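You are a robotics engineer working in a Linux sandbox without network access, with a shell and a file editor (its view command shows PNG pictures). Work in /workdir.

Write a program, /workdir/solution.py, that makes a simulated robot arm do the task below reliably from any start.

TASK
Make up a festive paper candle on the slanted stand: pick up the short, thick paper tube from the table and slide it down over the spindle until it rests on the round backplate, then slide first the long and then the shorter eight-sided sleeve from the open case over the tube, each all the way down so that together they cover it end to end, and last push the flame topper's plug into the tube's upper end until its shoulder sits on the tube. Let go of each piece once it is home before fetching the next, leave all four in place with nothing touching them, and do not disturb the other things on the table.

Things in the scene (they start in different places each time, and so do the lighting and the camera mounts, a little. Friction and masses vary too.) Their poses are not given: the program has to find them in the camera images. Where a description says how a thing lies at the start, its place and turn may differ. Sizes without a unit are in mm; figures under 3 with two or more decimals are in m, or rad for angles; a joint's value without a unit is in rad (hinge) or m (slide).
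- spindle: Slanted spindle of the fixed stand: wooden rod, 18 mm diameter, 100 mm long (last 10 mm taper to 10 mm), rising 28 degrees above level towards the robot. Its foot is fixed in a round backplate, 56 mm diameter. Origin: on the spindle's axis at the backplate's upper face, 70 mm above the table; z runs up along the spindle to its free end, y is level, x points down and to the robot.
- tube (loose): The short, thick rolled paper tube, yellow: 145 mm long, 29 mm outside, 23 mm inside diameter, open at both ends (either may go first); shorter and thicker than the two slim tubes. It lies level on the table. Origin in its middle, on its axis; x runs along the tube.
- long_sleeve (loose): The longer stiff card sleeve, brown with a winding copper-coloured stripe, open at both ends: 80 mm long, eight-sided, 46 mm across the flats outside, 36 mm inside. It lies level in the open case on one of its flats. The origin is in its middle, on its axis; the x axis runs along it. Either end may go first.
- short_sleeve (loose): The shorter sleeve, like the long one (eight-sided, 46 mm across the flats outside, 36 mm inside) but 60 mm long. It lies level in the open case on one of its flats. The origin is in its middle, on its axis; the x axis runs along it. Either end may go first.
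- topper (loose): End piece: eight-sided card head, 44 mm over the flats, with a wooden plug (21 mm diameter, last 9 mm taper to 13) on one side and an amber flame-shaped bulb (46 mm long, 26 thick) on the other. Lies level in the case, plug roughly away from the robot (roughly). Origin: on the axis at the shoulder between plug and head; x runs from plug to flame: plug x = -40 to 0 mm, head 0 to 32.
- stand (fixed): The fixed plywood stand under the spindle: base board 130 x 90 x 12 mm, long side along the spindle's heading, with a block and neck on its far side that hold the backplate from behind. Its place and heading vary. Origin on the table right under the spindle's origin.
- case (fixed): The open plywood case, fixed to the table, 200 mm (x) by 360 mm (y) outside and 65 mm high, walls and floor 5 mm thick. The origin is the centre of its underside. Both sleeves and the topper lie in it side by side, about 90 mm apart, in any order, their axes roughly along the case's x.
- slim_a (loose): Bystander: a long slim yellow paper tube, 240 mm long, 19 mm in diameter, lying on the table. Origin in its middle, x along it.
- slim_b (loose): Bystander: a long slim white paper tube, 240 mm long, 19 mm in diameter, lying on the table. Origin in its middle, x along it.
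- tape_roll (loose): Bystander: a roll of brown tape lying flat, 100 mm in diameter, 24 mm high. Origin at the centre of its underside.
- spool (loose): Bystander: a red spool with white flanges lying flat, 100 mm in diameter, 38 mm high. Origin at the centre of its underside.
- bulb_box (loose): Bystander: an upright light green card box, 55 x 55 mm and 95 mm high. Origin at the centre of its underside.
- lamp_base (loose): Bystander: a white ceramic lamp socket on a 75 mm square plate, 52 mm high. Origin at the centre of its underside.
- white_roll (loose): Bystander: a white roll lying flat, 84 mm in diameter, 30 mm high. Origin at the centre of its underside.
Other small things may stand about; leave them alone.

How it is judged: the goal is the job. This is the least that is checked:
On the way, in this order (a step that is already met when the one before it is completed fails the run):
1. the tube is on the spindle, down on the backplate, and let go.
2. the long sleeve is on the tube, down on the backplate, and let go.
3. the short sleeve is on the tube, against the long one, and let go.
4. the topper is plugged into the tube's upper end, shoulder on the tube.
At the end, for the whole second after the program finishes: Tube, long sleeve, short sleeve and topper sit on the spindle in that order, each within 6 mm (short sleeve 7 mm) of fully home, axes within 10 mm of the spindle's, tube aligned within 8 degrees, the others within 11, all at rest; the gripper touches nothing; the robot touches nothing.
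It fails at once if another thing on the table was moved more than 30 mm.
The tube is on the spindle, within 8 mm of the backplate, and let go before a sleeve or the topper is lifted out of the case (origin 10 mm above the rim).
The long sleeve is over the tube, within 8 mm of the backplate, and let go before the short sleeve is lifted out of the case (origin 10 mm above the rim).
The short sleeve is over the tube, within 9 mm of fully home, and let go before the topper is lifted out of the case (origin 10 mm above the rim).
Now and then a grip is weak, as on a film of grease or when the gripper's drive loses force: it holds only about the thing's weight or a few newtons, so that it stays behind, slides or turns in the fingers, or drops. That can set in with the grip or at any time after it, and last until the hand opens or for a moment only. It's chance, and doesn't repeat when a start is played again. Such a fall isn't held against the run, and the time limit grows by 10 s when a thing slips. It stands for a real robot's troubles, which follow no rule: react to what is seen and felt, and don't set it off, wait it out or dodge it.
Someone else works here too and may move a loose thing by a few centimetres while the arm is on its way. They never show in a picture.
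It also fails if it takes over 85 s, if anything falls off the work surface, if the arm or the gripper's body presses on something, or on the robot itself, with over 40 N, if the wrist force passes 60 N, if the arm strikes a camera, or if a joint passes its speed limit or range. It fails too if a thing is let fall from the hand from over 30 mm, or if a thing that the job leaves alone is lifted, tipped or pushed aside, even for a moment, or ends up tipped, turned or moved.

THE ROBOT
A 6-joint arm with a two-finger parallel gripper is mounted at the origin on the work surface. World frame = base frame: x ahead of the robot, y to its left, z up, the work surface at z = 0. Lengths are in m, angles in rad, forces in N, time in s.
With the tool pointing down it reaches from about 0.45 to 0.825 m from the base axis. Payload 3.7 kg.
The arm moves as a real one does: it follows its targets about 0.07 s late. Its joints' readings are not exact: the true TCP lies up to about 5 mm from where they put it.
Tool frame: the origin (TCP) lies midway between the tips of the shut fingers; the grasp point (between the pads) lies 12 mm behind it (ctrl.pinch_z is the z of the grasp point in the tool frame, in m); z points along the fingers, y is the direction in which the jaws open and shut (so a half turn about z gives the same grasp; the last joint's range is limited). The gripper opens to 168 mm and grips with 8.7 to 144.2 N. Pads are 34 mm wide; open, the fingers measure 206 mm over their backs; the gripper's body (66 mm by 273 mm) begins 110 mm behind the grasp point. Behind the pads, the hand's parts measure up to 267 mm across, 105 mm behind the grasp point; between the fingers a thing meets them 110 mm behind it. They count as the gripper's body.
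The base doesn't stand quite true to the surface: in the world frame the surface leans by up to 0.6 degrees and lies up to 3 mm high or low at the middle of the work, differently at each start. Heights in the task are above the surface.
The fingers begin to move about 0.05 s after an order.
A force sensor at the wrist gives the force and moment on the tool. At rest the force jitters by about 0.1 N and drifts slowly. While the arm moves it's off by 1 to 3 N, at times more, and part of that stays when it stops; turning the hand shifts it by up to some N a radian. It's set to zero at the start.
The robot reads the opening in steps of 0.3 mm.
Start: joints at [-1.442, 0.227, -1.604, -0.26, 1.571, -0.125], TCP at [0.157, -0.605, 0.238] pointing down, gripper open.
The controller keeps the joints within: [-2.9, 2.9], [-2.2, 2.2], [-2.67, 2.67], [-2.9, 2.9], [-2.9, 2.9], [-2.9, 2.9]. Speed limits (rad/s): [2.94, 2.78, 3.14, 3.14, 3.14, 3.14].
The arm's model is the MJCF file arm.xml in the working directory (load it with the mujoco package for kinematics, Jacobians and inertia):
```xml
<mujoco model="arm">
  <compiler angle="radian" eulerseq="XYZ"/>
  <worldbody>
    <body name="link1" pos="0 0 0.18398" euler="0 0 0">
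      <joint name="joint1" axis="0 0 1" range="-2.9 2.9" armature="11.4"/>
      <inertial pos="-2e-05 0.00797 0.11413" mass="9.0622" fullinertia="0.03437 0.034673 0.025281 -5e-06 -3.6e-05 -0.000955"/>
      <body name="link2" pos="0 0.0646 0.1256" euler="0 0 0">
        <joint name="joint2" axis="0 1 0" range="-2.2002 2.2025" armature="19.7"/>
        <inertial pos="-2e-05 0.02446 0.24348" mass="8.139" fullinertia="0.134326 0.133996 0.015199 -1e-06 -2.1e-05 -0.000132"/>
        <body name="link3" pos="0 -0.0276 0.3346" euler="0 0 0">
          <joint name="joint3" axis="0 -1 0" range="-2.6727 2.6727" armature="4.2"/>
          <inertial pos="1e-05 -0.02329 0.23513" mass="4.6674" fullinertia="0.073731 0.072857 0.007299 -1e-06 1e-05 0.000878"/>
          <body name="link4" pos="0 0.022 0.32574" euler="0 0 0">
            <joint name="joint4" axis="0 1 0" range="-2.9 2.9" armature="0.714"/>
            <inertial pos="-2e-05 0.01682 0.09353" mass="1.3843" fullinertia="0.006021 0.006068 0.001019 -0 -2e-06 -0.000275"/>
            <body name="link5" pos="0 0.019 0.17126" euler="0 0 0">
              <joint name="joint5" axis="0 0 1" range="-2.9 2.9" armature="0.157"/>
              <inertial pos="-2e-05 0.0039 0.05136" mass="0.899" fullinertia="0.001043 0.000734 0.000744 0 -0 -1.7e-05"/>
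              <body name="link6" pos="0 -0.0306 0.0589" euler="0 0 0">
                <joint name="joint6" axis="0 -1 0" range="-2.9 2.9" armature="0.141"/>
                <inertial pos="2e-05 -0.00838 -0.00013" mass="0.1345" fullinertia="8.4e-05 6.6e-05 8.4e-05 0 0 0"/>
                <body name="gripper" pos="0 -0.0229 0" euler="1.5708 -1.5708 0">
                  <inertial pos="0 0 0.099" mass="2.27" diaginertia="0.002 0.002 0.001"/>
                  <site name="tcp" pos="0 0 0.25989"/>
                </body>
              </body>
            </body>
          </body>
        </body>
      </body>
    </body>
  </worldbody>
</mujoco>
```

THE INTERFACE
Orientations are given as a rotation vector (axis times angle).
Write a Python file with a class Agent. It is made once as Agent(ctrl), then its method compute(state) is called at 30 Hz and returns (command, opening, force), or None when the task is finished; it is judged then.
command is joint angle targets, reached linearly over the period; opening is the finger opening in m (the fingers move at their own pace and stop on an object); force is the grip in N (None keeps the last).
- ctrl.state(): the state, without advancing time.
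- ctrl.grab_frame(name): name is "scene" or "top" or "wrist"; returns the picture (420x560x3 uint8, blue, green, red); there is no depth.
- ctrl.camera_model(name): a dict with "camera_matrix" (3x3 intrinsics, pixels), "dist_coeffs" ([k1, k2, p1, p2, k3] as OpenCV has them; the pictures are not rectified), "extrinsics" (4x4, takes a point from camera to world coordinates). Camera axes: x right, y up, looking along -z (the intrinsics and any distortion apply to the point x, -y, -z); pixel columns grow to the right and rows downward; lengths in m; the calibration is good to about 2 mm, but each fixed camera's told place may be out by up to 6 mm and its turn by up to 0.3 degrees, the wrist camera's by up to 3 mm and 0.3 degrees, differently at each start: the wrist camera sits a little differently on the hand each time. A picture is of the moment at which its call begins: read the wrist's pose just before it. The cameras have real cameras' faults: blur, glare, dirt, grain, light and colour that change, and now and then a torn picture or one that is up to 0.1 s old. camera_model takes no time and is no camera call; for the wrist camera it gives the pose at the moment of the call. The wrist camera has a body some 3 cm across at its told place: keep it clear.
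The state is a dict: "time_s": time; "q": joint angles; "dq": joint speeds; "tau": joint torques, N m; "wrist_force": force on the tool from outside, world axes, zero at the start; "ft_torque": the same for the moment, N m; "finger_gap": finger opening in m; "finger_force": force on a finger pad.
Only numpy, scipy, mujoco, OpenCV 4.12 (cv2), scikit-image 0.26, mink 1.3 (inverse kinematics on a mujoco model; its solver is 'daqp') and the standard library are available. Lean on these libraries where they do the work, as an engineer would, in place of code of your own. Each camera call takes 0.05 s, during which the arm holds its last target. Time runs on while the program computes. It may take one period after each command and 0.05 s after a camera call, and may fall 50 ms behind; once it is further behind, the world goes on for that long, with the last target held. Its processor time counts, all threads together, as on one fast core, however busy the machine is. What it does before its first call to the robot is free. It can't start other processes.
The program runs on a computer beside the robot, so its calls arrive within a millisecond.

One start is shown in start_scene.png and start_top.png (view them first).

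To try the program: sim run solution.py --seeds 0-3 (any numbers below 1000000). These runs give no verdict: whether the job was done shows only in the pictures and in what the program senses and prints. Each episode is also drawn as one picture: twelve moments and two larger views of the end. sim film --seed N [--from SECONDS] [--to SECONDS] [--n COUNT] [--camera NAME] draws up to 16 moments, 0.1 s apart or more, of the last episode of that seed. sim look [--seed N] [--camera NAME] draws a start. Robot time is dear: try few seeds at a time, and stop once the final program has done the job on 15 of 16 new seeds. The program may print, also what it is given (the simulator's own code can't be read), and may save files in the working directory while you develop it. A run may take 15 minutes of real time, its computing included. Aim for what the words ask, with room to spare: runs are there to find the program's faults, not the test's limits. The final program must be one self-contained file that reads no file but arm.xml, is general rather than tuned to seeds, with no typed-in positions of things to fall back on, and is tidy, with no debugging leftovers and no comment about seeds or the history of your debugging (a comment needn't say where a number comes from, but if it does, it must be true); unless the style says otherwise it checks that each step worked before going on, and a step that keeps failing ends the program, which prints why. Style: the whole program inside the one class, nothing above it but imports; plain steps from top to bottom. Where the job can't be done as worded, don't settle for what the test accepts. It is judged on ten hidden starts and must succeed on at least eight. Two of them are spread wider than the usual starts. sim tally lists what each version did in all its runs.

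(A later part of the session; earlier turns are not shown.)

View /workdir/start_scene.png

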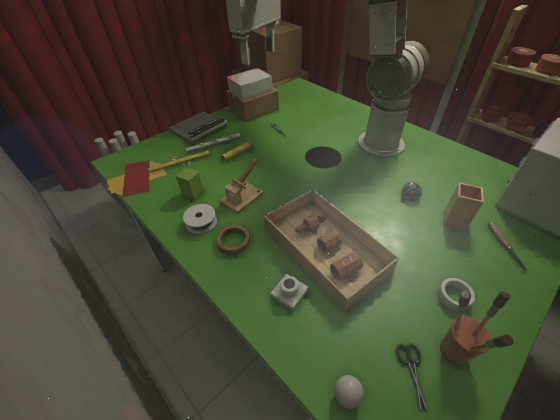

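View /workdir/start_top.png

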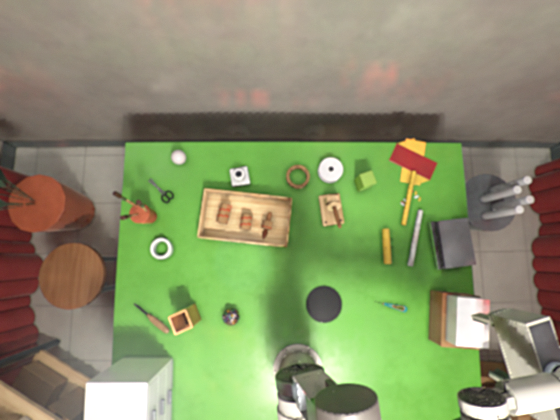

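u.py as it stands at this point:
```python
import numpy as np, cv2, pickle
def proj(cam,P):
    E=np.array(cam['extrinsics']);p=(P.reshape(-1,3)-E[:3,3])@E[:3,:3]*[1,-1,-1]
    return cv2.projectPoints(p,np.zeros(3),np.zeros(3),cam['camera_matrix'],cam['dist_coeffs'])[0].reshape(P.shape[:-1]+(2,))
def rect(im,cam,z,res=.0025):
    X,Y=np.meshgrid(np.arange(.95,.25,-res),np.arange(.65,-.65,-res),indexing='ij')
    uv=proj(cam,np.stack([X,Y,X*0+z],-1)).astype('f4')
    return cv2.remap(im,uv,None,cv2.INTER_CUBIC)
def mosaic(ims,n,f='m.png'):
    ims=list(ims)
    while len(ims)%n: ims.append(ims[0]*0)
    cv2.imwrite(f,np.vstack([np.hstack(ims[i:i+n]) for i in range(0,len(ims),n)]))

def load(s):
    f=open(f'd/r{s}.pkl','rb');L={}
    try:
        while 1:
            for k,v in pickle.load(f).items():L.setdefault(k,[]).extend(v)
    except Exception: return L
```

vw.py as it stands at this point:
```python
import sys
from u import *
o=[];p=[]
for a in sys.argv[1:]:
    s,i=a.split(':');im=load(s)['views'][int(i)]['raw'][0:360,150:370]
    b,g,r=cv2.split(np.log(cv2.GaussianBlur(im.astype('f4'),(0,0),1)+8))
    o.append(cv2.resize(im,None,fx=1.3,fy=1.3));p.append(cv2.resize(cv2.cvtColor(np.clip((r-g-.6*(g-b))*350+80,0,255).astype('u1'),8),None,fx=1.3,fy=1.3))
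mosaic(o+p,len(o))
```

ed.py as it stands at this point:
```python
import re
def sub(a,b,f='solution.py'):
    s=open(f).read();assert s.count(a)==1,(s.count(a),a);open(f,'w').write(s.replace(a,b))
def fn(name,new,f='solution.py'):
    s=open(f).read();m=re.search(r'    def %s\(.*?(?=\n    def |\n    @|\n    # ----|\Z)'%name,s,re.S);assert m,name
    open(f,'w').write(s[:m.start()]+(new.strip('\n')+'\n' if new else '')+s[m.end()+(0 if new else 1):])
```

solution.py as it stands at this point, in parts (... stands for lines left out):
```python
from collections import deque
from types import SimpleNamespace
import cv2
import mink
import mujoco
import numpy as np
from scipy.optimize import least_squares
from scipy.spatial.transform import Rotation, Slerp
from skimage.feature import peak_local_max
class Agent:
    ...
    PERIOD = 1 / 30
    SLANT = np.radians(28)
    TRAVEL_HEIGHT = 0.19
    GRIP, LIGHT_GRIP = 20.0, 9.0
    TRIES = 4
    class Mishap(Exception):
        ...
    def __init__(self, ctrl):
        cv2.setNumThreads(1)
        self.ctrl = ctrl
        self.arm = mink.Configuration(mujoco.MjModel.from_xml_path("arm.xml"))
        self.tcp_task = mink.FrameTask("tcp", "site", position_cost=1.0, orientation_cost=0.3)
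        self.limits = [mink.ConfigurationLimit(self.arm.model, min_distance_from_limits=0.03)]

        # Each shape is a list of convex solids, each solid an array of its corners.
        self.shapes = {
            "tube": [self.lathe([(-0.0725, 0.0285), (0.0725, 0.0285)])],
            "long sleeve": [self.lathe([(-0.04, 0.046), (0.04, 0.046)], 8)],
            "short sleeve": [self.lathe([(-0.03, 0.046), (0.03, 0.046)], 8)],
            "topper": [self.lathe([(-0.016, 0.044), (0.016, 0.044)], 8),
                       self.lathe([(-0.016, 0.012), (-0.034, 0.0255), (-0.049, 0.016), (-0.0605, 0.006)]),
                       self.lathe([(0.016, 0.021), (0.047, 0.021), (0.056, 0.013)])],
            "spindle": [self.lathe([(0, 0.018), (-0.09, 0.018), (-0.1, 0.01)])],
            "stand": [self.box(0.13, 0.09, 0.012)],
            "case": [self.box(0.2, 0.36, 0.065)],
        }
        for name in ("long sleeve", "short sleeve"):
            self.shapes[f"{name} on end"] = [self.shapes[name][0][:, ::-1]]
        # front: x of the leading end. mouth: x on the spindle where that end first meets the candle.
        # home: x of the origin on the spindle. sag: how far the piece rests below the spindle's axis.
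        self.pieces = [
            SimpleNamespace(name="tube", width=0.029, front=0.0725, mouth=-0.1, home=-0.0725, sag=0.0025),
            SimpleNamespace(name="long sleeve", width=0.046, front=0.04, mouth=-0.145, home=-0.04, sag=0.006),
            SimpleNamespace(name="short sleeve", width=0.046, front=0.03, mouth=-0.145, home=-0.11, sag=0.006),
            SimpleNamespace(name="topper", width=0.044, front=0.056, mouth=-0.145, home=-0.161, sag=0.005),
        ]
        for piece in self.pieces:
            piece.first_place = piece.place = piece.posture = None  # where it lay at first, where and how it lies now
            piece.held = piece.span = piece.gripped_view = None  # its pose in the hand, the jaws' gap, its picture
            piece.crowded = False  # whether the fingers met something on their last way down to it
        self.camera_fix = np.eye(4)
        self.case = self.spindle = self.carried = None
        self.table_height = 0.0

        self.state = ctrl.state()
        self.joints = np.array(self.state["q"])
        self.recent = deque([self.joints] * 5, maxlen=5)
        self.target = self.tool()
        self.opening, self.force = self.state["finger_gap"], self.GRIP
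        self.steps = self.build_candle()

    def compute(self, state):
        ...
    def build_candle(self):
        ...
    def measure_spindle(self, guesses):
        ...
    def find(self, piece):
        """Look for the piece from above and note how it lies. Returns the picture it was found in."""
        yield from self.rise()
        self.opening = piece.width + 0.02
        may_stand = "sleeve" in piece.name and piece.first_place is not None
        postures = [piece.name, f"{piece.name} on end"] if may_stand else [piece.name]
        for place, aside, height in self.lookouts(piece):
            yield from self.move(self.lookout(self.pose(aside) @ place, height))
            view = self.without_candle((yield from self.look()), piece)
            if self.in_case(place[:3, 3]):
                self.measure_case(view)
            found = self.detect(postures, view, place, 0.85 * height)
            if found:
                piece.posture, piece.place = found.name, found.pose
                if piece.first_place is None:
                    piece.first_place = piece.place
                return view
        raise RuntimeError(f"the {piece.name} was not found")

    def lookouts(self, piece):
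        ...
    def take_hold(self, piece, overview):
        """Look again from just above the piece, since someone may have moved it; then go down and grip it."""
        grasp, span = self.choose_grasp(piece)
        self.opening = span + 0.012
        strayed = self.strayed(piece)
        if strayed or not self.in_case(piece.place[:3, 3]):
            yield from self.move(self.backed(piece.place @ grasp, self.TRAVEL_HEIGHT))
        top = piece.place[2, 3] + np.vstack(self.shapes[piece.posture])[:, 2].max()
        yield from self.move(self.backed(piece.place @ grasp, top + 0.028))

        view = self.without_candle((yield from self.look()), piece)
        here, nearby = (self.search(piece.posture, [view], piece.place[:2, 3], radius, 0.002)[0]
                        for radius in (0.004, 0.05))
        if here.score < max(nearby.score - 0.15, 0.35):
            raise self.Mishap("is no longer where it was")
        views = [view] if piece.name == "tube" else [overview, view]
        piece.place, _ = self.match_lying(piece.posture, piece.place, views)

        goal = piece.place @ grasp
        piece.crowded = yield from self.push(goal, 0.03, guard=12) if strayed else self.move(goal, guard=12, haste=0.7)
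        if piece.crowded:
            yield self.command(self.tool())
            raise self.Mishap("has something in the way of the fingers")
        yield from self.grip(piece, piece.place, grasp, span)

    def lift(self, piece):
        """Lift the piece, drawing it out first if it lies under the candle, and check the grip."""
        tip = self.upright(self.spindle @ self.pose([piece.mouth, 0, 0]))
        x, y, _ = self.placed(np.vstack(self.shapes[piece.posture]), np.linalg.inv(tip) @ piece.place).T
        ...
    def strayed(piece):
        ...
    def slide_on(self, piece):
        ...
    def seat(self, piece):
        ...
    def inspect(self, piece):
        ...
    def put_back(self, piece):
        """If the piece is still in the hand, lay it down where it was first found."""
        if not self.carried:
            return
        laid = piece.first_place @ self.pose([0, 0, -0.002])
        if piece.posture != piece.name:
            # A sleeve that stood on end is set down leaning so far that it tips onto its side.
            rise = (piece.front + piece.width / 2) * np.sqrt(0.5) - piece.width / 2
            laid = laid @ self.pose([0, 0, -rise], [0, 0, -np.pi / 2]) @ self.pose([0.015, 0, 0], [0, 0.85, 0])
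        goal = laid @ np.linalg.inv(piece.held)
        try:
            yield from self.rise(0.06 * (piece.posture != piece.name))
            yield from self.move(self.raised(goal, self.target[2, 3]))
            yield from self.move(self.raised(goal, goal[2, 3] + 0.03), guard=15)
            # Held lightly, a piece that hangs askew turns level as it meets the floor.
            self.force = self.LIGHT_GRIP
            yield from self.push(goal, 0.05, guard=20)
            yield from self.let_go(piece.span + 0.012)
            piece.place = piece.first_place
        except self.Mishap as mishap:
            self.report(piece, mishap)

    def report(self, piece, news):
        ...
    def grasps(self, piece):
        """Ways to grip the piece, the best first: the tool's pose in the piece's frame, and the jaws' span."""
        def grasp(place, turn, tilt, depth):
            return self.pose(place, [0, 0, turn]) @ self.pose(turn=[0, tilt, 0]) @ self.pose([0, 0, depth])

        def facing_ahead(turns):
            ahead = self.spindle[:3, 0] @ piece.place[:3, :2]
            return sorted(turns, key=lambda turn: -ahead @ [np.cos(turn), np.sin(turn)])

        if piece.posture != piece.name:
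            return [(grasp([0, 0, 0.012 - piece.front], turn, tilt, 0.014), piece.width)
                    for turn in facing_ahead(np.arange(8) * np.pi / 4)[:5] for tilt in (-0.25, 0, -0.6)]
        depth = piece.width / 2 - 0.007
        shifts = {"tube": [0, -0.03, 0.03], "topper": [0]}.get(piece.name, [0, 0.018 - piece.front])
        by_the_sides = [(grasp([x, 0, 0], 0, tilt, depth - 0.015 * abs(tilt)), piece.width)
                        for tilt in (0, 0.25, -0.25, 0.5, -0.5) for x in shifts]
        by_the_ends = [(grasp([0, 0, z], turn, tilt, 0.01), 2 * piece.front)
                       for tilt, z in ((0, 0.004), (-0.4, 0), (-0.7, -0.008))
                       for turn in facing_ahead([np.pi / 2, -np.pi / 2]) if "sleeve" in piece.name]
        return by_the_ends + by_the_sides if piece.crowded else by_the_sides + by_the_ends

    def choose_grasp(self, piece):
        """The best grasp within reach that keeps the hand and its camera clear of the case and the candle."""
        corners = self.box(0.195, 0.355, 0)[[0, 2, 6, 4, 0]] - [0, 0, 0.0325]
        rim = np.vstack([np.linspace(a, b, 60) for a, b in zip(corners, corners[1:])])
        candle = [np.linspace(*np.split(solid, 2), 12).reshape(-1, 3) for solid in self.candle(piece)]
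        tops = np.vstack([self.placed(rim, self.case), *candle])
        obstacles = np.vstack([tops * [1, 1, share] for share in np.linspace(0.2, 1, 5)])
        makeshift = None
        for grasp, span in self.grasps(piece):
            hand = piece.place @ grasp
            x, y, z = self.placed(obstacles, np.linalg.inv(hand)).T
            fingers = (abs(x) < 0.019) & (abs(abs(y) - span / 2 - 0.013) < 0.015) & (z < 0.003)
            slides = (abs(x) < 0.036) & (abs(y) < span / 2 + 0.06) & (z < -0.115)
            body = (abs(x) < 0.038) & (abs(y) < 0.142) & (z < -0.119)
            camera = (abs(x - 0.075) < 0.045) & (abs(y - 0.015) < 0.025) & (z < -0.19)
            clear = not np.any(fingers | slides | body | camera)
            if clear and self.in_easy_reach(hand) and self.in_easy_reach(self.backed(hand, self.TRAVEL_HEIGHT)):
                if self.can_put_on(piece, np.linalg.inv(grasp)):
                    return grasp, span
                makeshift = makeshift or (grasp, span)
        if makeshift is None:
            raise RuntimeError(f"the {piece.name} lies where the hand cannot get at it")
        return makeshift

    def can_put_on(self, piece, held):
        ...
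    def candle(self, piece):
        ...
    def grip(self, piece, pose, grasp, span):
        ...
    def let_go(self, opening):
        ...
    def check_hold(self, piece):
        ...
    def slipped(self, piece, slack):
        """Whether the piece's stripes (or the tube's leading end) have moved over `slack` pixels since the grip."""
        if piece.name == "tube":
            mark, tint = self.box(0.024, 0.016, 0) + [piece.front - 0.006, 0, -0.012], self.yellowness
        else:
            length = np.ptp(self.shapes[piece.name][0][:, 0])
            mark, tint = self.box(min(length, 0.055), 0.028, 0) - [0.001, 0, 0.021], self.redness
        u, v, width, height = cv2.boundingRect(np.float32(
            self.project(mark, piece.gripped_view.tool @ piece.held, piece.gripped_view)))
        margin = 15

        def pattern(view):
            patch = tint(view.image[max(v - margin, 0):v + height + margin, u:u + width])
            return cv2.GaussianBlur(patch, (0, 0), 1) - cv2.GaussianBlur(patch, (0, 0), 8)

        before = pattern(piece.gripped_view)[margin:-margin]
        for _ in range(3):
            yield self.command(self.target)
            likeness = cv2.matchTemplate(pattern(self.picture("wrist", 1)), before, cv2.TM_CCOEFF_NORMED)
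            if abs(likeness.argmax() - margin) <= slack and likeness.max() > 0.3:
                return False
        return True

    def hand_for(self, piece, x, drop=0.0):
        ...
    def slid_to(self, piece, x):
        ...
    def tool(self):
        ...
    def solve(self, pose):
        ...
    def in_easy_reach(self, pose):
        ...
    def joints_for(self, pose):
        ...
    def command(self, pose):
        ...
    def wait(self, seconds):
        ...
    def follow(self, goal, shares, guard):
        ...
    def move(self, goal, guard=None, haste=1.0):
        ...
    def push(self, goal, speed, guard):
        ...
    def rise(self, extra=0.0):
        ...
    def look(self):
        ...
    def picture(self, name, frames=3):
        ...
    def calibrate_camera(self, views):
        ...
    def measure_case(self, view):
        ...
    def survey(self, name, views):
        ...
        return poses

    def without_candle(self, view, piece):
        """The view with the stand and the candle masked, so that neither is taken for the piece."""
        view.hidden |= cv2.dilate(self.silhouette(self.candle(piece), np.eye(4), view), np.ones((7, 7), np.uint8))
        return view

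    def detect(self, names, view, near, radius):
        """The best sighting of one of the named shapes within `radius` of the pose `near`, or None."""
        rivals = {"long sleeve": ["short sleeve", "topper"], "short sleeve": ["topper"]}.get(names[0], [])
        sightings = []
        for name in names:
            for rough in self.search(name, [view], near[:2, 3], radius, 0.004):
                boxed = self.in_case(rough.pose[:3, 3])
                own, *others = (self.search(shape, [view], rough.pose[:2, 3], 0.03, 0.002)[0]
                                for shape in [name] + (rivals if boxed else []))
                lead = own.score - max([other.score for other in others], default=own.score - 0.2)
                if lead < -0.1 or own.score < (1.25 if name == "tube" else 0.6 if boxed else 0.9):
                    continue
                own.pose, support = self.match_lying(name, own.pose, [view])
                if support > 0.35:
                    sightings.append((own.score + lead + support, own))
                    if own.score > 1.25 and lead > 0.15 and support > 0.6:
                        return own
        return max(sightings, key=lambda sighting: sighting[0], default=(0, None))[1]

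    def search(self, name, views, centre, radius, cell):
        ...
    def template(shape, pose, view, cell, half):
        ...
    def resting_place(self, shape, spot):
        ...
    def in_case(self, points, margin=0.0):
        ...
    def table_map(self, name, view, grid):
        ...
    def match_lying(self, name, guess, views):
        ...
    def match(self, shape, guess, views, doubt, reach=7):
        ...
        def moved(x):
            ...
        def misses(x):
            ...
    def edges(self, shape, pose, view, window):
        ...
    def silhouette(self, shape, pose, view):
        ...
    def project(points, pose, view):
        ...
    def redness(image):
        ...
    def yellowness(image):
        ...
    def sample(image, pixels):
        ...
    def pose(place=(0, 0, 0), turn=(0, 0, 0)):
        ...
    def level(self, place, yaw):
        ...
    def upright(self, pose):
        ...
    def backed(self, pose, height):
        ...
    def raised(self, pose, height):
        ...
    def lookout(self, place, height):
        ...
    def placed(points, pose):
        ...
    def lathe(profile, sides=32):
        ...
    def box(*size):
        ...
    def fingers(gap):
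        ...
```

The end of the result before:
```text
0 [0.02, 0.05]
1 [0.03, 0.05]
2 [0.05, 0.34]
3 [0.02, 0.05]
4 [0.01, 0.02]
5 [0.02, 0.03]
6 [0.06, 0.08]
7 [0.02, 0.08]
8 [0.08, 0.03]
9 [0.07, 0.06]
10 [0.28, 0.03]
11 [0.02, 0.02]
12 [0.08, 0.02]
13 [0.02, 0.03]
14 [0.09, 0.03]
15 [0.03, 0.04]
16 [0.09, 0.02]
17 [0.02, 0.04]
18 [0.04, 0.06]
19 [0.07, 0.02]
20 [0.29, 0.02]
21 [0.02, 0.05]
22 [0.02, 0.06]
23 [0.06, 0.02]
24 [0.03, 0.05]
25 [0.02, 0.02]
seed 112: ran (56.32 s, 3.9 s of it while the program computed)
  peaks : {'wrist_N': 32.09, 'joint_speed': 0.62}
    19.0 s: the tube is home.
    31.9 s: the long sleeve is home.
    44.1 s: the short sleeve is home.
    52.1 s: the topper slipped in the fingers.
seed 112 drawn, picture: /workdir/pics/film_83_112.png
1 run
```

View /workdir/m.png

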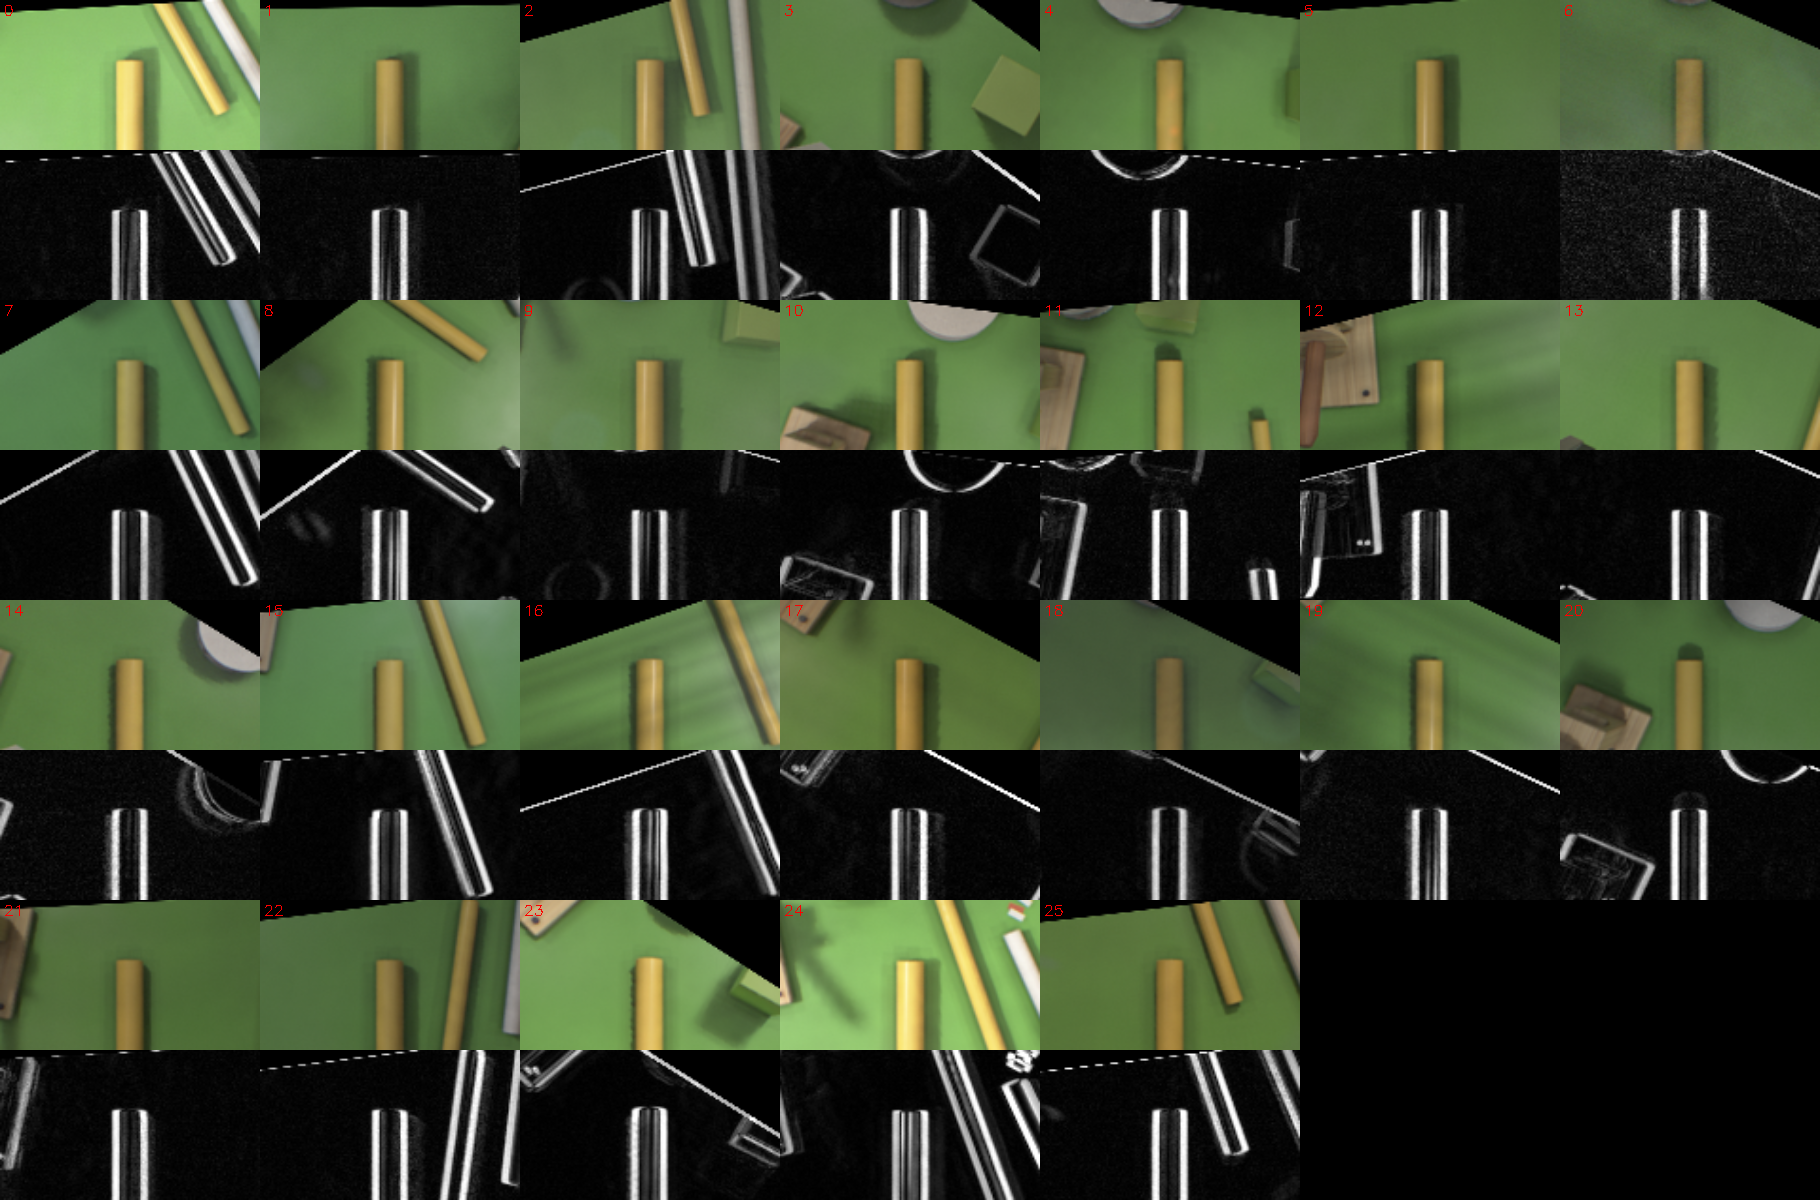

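```bash
cd /workdir && ls *.py; python3 -c "
from u import *
L=load(112)
for i,v in enumerate(L['views']):
    if v['state']['time_s']>44: print(i,round(v['state']['time_s'],1),v['state']['finger_gap'])
n=len(L['views'])
import os
os.system('python3 vw.py '+' '.join(f'112:{i}' for i in range(n-5,n)))
"; cat $(grep -l "slipped\|likeness" *.py | grep -v -E "solution|dev.py|^v[0-9_]") | head -90
```

View /workdir/m.png

```text
coarse.py
dev.py
devtail.py
ed.py
ex0.py
ex1.py
ex2.py
idn.py
inject.py
notes.py
off.py
reach.py
reach2.py
room.py
seg.py
short112.py
show.py
solution.py
t1.py
t2.py
t3.py
t4.py
t5.py
tk.py
u.py
v14.py
v_notes.py
vw.py
25 44.1 0.075887
26 45.6 0.063973
27 47.6 0.055944
28 49.4 0.043771000000000004
29 50.6 0.043771000000000004
30 51.9 0.043771000000000004
31 52.0 0.043771000000000004
32 52.1 0.043771000000000004
# replay slip checks
from off import *
from u import load
import re,collections
H=collections.defaultdict(list);mt=cv2.matchTemplate
def spy(*a):
    r=mt(*a);spy.r=(int(r.argmax()-15),round(float(r.max()),2));return r
cv2.matchTemplate=spy
for s in range(2,26):
    L=load(s);a=Agent(C());a.command=lambda p:None
    for p in a.pieces:
        ns=[n for n in L['notes'] if 'slip '+p.name in n][:3]
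        if not ns or (s==20 and p.name=='tube'):continue
        T=np.array([v['state']['time_s'] for v in L['views']]);ids=[abs(T-float(n[:5])).argmin() for n in ns]
        def V(i):
            v=L['views'][i];return mk(a,v['name'],v['raw'],dict(v['model'],extrinsics=v['camera']),v['tool'],v['state']['finger_gap'])
        p.gripped_view=V(ids[0]-1);p.held=a.pose([0,0,.007-p.width/2])
        for i,n in zip(ids,ns):
            V(i);list(a.slipped(p,4));H[p.name].append((spy.r[1],spy.r[0],s,n.split(p.name)[1]))
for k,v in H.items():print(k,sorted(v)[:7],[x for x in v if abs(x[1])>3])
```

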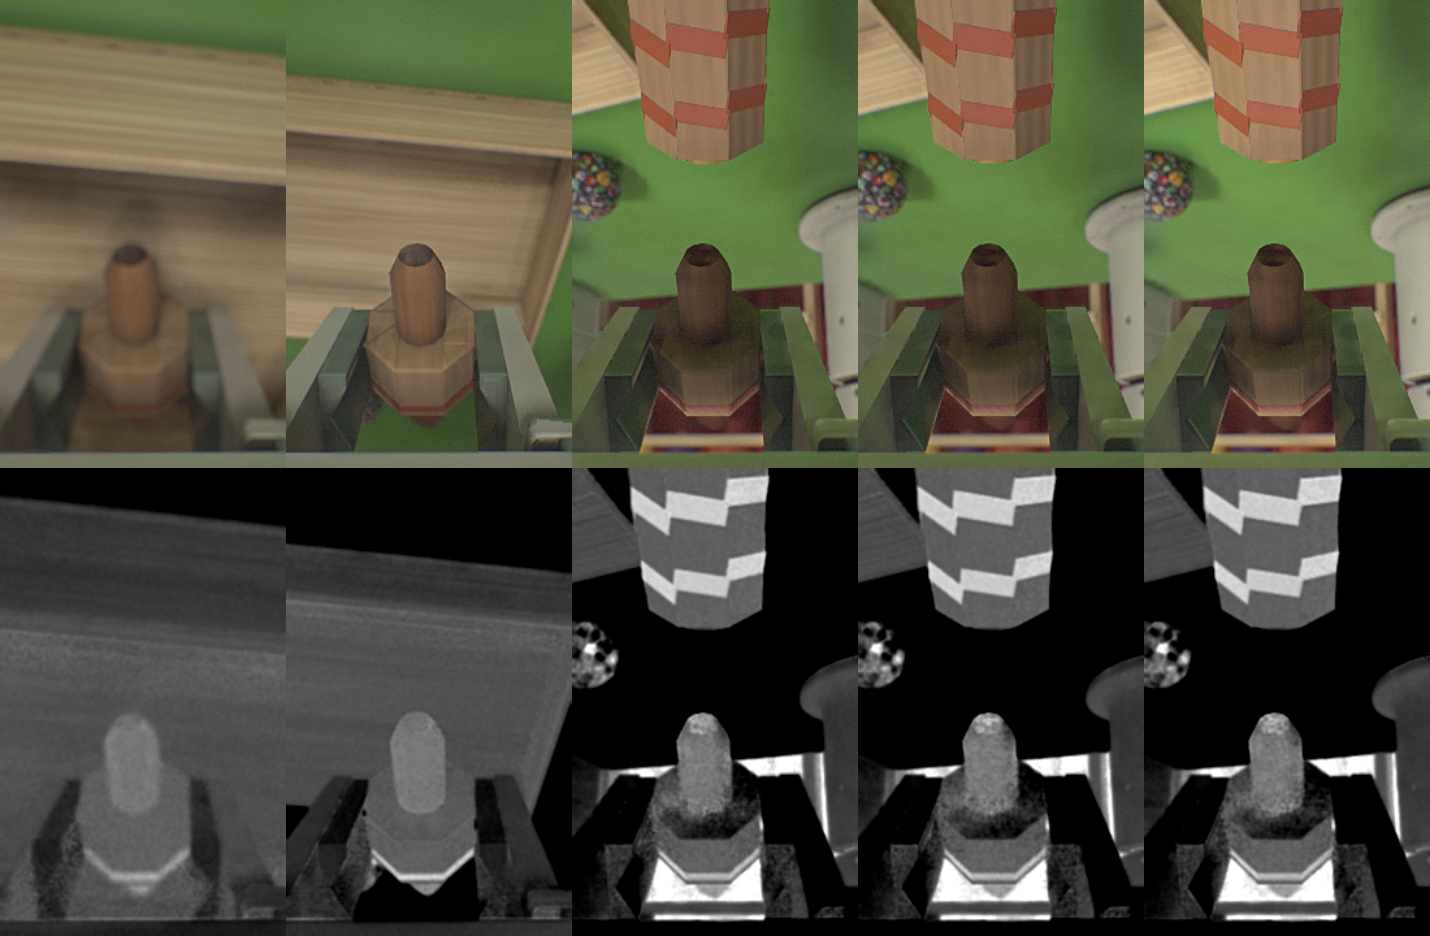

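```bash
cd /workdir && cat off.py && cat > t6.py <<'E'
from off import *
from u import load
import collections
def score(a,piece,ref,view,mode):
    if piece.name == "tube":
        mark, tint = a.box(0.024, 0.016, 0) + [piece.front - 0.006, 0, -0.012], a.yellowness
    else:
        length = np.ptp(a.shapes[piece.name][0][:, 0])
        mark, tint = a.box(min(length, 0.055), 0.028, 0) - [0.001, 0, 0.021], a.redness
        if 'shift' in mode: mark[:,0]+=.045*max(piece.held[2,0],0)
        if 'long' in mode and piece.name=='topper': mark=np.vstack([mark,[.03,0,-.01]])
    u, v, w, h = cv2.boundingRect(np.float32(a.project(mark, ref.tool @ piece.held, ref)));m=15
    win=np.s_[max(v - m, 0):v + h + m, u:u + w]
    sil=a.silhouette(a.shapes[piece.name][::2],ref.tool@piece.held,ref)[win]
    def pattern(view):
        p = tint(view.image[win])
        if piece.name!='tube':
            if 'cap' in mode: p=np.minimum(p,.45)
            if 'mask' in mode: p=np.where(sil,p,np.median(p[sil>0]))
        return cv2.GaussianBlur(p, (0, 0), 1) - cv2.GaussianBlur(p, (0, 0), 8)
    r=cv2.matchTemplate(pattern(view),pattern(ref)[m:-m],cv2.TM_CCOEFF_NORMED)
    return int(r.argmax()-m),round(float(r.max()),2)
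modes=['','cap','mask','cap mask','cap mask long','shift','shift cap']
L=load(112);a=Agent(C());p=a.pieces[3]
def V(i):
    v=L['views'][i];return mk(a,v['name'],v['raw'],dict(v['model'],extrinsics=v['camera']),v['tool'],v['state']['finger_gap'])
f=[f for f in L['fits'] if f[0]=='topper'][-1]
ref=V(28);H=np.linalg.inv(ref.tool)@f[3];print(H.round(3))
print(modes)
for dx in (-.002,0,.002):
    p.held=a.pose(H[:3,3]*[1,0,1]+[dx,0,0],[0,-.5,0])
    for i in (29,30):print(dx,i,[score(a,p,ref,V(i),m) for m in modes])
R=collections.defaultdict(list)
for s in range(2,26):
    L=load(s)
    for p in a.pieces[1:]:
        ns=[n for n in L['notes'] if 'slip '+p.name in n][:3]
        if not ns:continue
        T=np.array([v['state']['time_s'] for v in L['views']]);ids=[abs(T-float(n[:5])).argmin() for n in ns]
        ref=V(ids[0]-1);p.held=a.pose([0,0,.007-p.width/2])
        for i in ids:
            if T[i]-T[ids[0]]<5:R[p.name].append((s,[score(a,p,ref,V(i),m) for m in modes[:5]]))
for k,v in R.items():
    print(k,len(v))
    for s,r in v:
        if any(abs(d)>3 or l<.55 for d,l in r):print('  ',s,r)
E
python3 t6.py
```

```text
import pickle,numpy as np,time
from show import draw
exec(open('solution.py').read()+open('devtail.py').read())
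class C:
    st=dict(q=np.array([-1.442,.227,-1.604,-.26,1.571,-.125]),finger_gap=.168,time_s=0)
    def state(s): return s.st
    def camera_model(s,n): return s.cam
    def grab_frame(s,n): return s.im
def mk(a,n,im,cam,T=None,gap=.168):
    c=a.ctrl.c;c.im,c.cam=im,cam;c.st=dict(c.st,finger_gap=gap)
    if T is not None:a.tool=lambda:T
    return a.picture(n)
[[ 0.9  0.   0.5  0. ]
 [ 0.   1.  -0.  -0. ]
 [-0.5  0.   0.9 -0. ]
 [ 0.   0.   0.   1. ]]
['', 'cap', 'mask', 'cap mask', 'cap mask long', 'shift', 'shift cap']
-0.002 29 [(0, 0.77), (0, 0.77), (1, 0.76), (1, 0.76), (1, 0.78), (0, 0.9), (0, 0.9)]
-0.002 30 [(2, 0.5), (2, 0.5), (1, 0.45), (1, 0.45), (1, 0.47), (-2, 0.83), (-2, 0.83)]
0 29 [(1, 0.78), (1, 0.78), (1, 0.77), (1, 0.77), (1, 0.78), (0, 0.9), (0, 0.9)]
0 30 [(3, 0.49), (3, 0.49), (1, 0.47), (1, 0.47), (1, 0.48), (-1, 0.82), (-1, 0.82)]
0.002 29 [(1, 0.79), (1, 0.79), (1, 0.79), (1, 0.79), (0, 0.79), (-1, 0.9), (-1, 0.9)]
0.002 30 [(2, 0.49), (2, 0.49), (1, 0.49), (1, 0.49), (1, 0.51), (-1, 0.81), (-1, 0.81)]
long sleeve 61
   12 [(-4, 0.93), (-4, 0.93), (-4, 0.93), (-4, 0.93), (-4, 0.93)]
   12 [(-4, 0.91), (-4, 0.91), (-4, 0.91), (-4, 0.91), (-4, 0.91)]
   12 [(-4, 0.92), (-4, 0.92), (-4, 0.92), (-4, 0.92), (-4, 0.92)]
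   13 [(-7, 0.16), (-7, 0.16), (-7, 0.16), (-7, 0.16), (-7, 0.16)]
   13 [(-7, 0.16), (-7, 0.16), (-7, 0.16), (-7, 0.16), (-7, 0.16)]
   25 [(5, 0.05), (5, 0.05), (5, 0.05), (5, 0.05), (5, 0.05)]
short sleeve 60
   18 [(-1, 0.42), (-1, 0.42), (-1, 0.47), (-1, 0.47), (-1, 0.47)]
   18 [(-1, 0.41), (-1, 0.41), (-1, 0.46), (-1, 0.46), (-1, 0.46)]
   19 [(-5, 0.18), (-5, 0.18), (-5, 0.18), (-5, 0.18), (-5, 0.18)]
   19 [(-6, 0.16), (-6, 0.16), (-6, 0.17), (-6, 0.17), (-6, 0.17)]
   21 [(-8, 0.83), (-8, 0.83), (-8, 0.79), (-8, 0.79), (-8, 0.79)]
   21 [(-8, 0.83), (-8, 0.83), (-8, 0.79), (-8, 0.79), (-8, 0.79)]
topper 59
```

```bash
cd /workdir && sed -i 's/\[0,-.5,0\]/[0,.5,0]/; s/max(piece.held\[2,0\],0)/max(piece.held[0,2],0)/' t6.py && python3 t6.py | sed -n 5,11p
```

```text
['', 'cap', 'mask', 'cap mask', 'cap mask long', 'shift', 'shift cap']
-0.002 29 [(0, 0.88), (0, 0.88), (0, 0.81), (0, 0.81), (0, 0.81), (1, 0.72), (1, 0.72)]
-0.002 30 [(15, 0.43), (14, 0.42), (0, 0.69), (0, 0.71), (0, 0.59), (9, 0.39), (2, 0.33)]
0 29 [(0, 0.89), (0, 0.89), (0, 0.94), (0, 0.94), (0, 0.93), (1, 0.68), (1, 0.68)]
0 30 [(15, 0.36), (-1, 0.37), (0, 0.85), (0, 0.85), (0, 0.7), (3, 0.37), (3, 0.37)]
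0.002 29 [(0, 0.89), (0, 0.89), (1, 0.95), (1, 0.95), (1, 0.93), (1, 0.73), (1, 0.73)]
0.002 30 [(0, 0.42), (1, 0.49), (1, 0.76), (1, 0.76), (1, 0.67), (2, 0.36), (2, 0.36)]
```

```bash
cd /workdir && cat > e9.py <<'E'
from ed import *
s=open('solution.py').read().replace('first_place','safe_place');open('solution.py','w').write(s)
sub("# where it lay at first, where and how it lies now","# where to lay it down, where and how it lies now")
sub("lay it down where it was first found.","lay it down in its safe place.")
sub('''        grasp, span = self.choose_grasp(piece)
''','''        obstacles = self.obstacles(piece, overview)
        grasp, span = self.choose_grasp(piece, obstacles)
''')
sub('''        yield from self.grip(piece, piece.place, grasp, span)

''','''        yield from self.grip(piece, piece.place, grasp, span)
        if piece.name == "tube" and span > piece.width:
            # Held by its ends, the tube is only moved to where the fingers have room at its sides.
            piece.safe_place = self.roomiest_place(piece, obstacles)

''')
sub('''        by_the_ends = [(grasp([0, 0, z], turn, tilt, 0.01), 2 * piece.front)
                       for tilt, z in ((0, 0.004), (-0.4, 0), (-0.7, -0.008))
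                       for turn in facing_ahead([np.pi / 2, -np.pi / 2]) if "sleeve" in piece.name]
''','''        end_holds = {"tube": [(0.008, -0.0025, 0), (-0.008, -0.0025, 0)], "topper": []}.get(
            piece.name, [(0, 0.004, 0), (0, 0, -0.4), (0, -0.008, -0.7)])
        by_the_ends = [(grasp([0, y, z], turn, tilt, 0.01), 2 * piece.front)
                       for y, z, tilt in end_holds for turn in facing_ahead([np.pi / 2, -np.pi / 2])]
''')
sub('''    def choose_grasp(self, piece):
        """The best grasp within reach that keeps the hand and its camera clear of the case and the candle."""
''','''    def obstacles(self, piece, overview):
        """Points on the case, on the candle and on whatever lies around the tube."""
''')
sub('''        tops = np.vstack([self.placed(rim, self.case), *candle])
        obstacles = np.vstack([tops * [1, 1, share] for share in np.linspace(0.2, 1, 5)])
''','''        neighbours = [self.neighbours(piece, overview)] if piece.name == "tube" else []
        tops = np.vstack([self.placed(rim, self.case), *candle, *neighbours])
        return np.vstack([tops * [1, 1, share] for share in np.linspace(0.2, 1, 5)])

    def roomiest_place(self, piece, obstacles):
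        """The pose, a little to one side of the piece, in which it would lie farthest from all obstacles."""
        x, y, _ = self.placed(obstacles, np.linalg.inv(piece.place)).T
        beyond_ends = np.maximum(abs(x) - piece.front, 0)
        aside = max(np.linspace(-0.035, 0.035, 15), key=lambda aside: np.hypot(3 * beyond_ends, y - aside).min())
        return piece.place @ self.pose([0, aside, 0])

    def choose_grasp(self, piece, obstacles):
        """The best grasp within reach that keeps the hand and its camera clear of the obstacles."""
''')
sub('''        margin = 15

        def pattern(view):
            patch = tint(view.image[max(v - margin, 0):v + height + margin, u:u + width])
''','''        margin = 15
        window = np.s_[max(v - margin, 0):v + height + margin, u:u + width]
        background = self.silhouette(self.shapes[piece.name][:1], gripped, piece.gripped_view)[window] == 0

        def pattern(view):
            patch = tint(view.image[window])
            if piece.name != "tube":
                patch[background] = np.median(patch[~background])
''')
sub('''        u, v, width, height = cv2.boundingRect(np.float32(
            self.project(mark, piece.gripped_view.tool @ piece.held, piece.gripped_view)))
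''','''        gripped = piece.gripped_view.tool @ piece.held
        u, v, width, height = cv2.boundingRect(np.float32(self.project(mark, gripped, piece.gripped_view)))
''')
sub('''    def detect(self, names''','''    def neighbours(self, piece, view):
        """Points on the outlines of the things around a piece on the table. Unlike shadows, they differ in hue."""
        grid = np.moveaxis(np.mgrid[-0.13:0.13:0.0015, -0.1:0.1:0.0015, 0:1], 0, -1)[:, :, 0]
        pixels = self.project(grid.reshape(-1, 3), piece.place, view).reshape(*grid.shape[:2], 2)
        tones = np.log(cv2.GaussianBlur(np.maximum(self.sample(view.image, pixels), 0), (0, 0), 1.2) + 8)
        hue = np.uint8(np.clip(128 + 120 * (tones - tones.mean(2, keepdims=True)), 0, 255))
        outlines = cv2.Canny(hue, 20, 26, L2gradient=True) > 0
        known = view.hidden | self.silhouette(self.shapes[piece.name], piece.place, view)
        shown = cv2.erode(self.sample(1 - known, pixels), np.ones((9, 9), np.uint8)) > 0
        return self.placed(grid[outlines & shown], piece.place)

    def detect(self, names''')
E
python3 e9.py; cat > t7.py <<'E'
from off import *
from u import load,mosaic
T=[]
for s in list(range(2,26))+[112]:
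    L=load(s);a=Agent(C());p=a.pieces[0]
    f=next(f for f in L['fits'] if f[0]=='tube' and f[4]>.35)
    a.spindle=[g for g in L['fits'] if g[0]=='spindle'][-1][3]
    v=L['views'][f[5][0]];a.camera_fix=np.linalg.inv(v['tool'])@v['camera']@np.linalg.inv(np.array(v['model']['extrinsics']))@v['tool']
    view=a.without_candle(mk(a,'wrist',v['raw'],v['model'],v['tool'],v['state']['finger_gap']),p)
    p.place=f[3];p.posture='tube';a.case=a.level([.6,.5,.03],0)
    t=time.process_time();N=a.neighbours(p,view);t=time.process_time()-t
    try:g,span=a.choose_grasp(p,a.obstacles(p,view));print(s,len(N),round(t,3),g[:3,3]*1000,g[0,2].round(2),span)
    except RuntimeError as e:print(s,e)
    im=v['raw'].copy()
    if len(N):
        for q in a.project(N,np.eye(4),view):cv2.circle(im,tuple(np.int32(q).tolist()),1,(0,0,255),-1)
    im=im[20:340,130:390].copy();cv2.putText(im,str(s),(3,15),0,.5,(0,0,255));T.append(im)
mosaic(T,7)
E
python3 t7.py; sed -i 's/\[::2\],ref/[:1],ref/' t6.py; python3 t6.py | sed -n '5,11p;/topper/,$p'
```

View /workdir/m.png

```text
2 354 0.009 [0.  0.  7.5] 0.0 0.029
3 73 0.007 [0.  0.  7.5] 0.0 0.029
4 82 0.007 [0.  0.  7.5] 0.0 0.029
5 0 0.006 [0.  0.  7.5] 0.0 0.029
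6 0 0.007 [0.  0.  7.5] 0.0 0.029
7 164 0.007 [0.  0.  7.5] 0.0 0.029
8 160 0.007 [0.  0.  7.5] 0.0 0.029
9 0 0.007 [0.  0.  7.5] 0.0 0.029
10 96 0.007 [-30.    0.    7.5] 0.0 0.029
11 132 0.006 [0.  0.  7.5] 0.0 0.029
12 0 0.007 [0.  0.  7.5] 0.0 0.029
13 24 0.007 [0.  0.  7.5] 0.0 0.029
14 77 0.007 [0.  0.  7.5] 0.0 0.029
15 239 0.006 [0.  0.  7.5] 0.0 0.029
16 77 0.006 [0.  0.  7.5] 0.0 0.029
17 88 0.007 [0.  0.  7.5] 0.0 0.029
18 40 0.007 [0.  0.  7.5] 0.0 0.029
19 0 0.007 [0.  0.  7.5] 0.0 0.029
20 54 0.007 [-30.    0.    7.5] 0.0 0.029
21 0 0.006 [0.  0.  7.5] 0.0 0.029
22 272 0.006 [0.  0.  7.5] 0.0 0.029
23 79 0.007 [0.  0.  7.5] 0.0 0.029
24 285 0.006 [0.  0.  7.5] 0.0 0.029
25 156 0.006 [0.  0.  7.5] 0.0 0.029
112 33 0.006 [0.  0.  7.5] 0.0 0.029
['', 'cap', 'mask', 'cap mask', 'cap mask long', 'shift', 'shift cap']
-0.002 29 [(0, 0.88), (0, 0.88), (0, 0.81), (0, 0.81), (0, 0.81), (1, 0.72), (1, 0.72)]
-0.002 30 [(15, 0.43), (14, 0.42), (0, 0.69), (0, 0.71), (0, 0.59), (9, 0.39), (2, 0.33)]
0 29 [(0, 0.89), (0, 0.89), (0, 0.94), (0, 0.94), (0, 0.93), (1, 0.68), (1, 0.68)]
0 30 [(15, 0.36), (-1, 0.37), (0, 0.85), (0, 0.85), (0, 0.7), (3, 0.37), (3, 0.37)]
0.002 29 [(0, 0.89), (0, 0.89), (1, 0.95), (1, 0.95), (1, 0.93), (1, 0.73), (1, 0.73)]
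0.002 30 [(0, 0.42), (1, 0.49), (1, 0.76), (1, 0.76), (1, 0.67), (2, 0.36), (2, 0.36)]
topper 59
```

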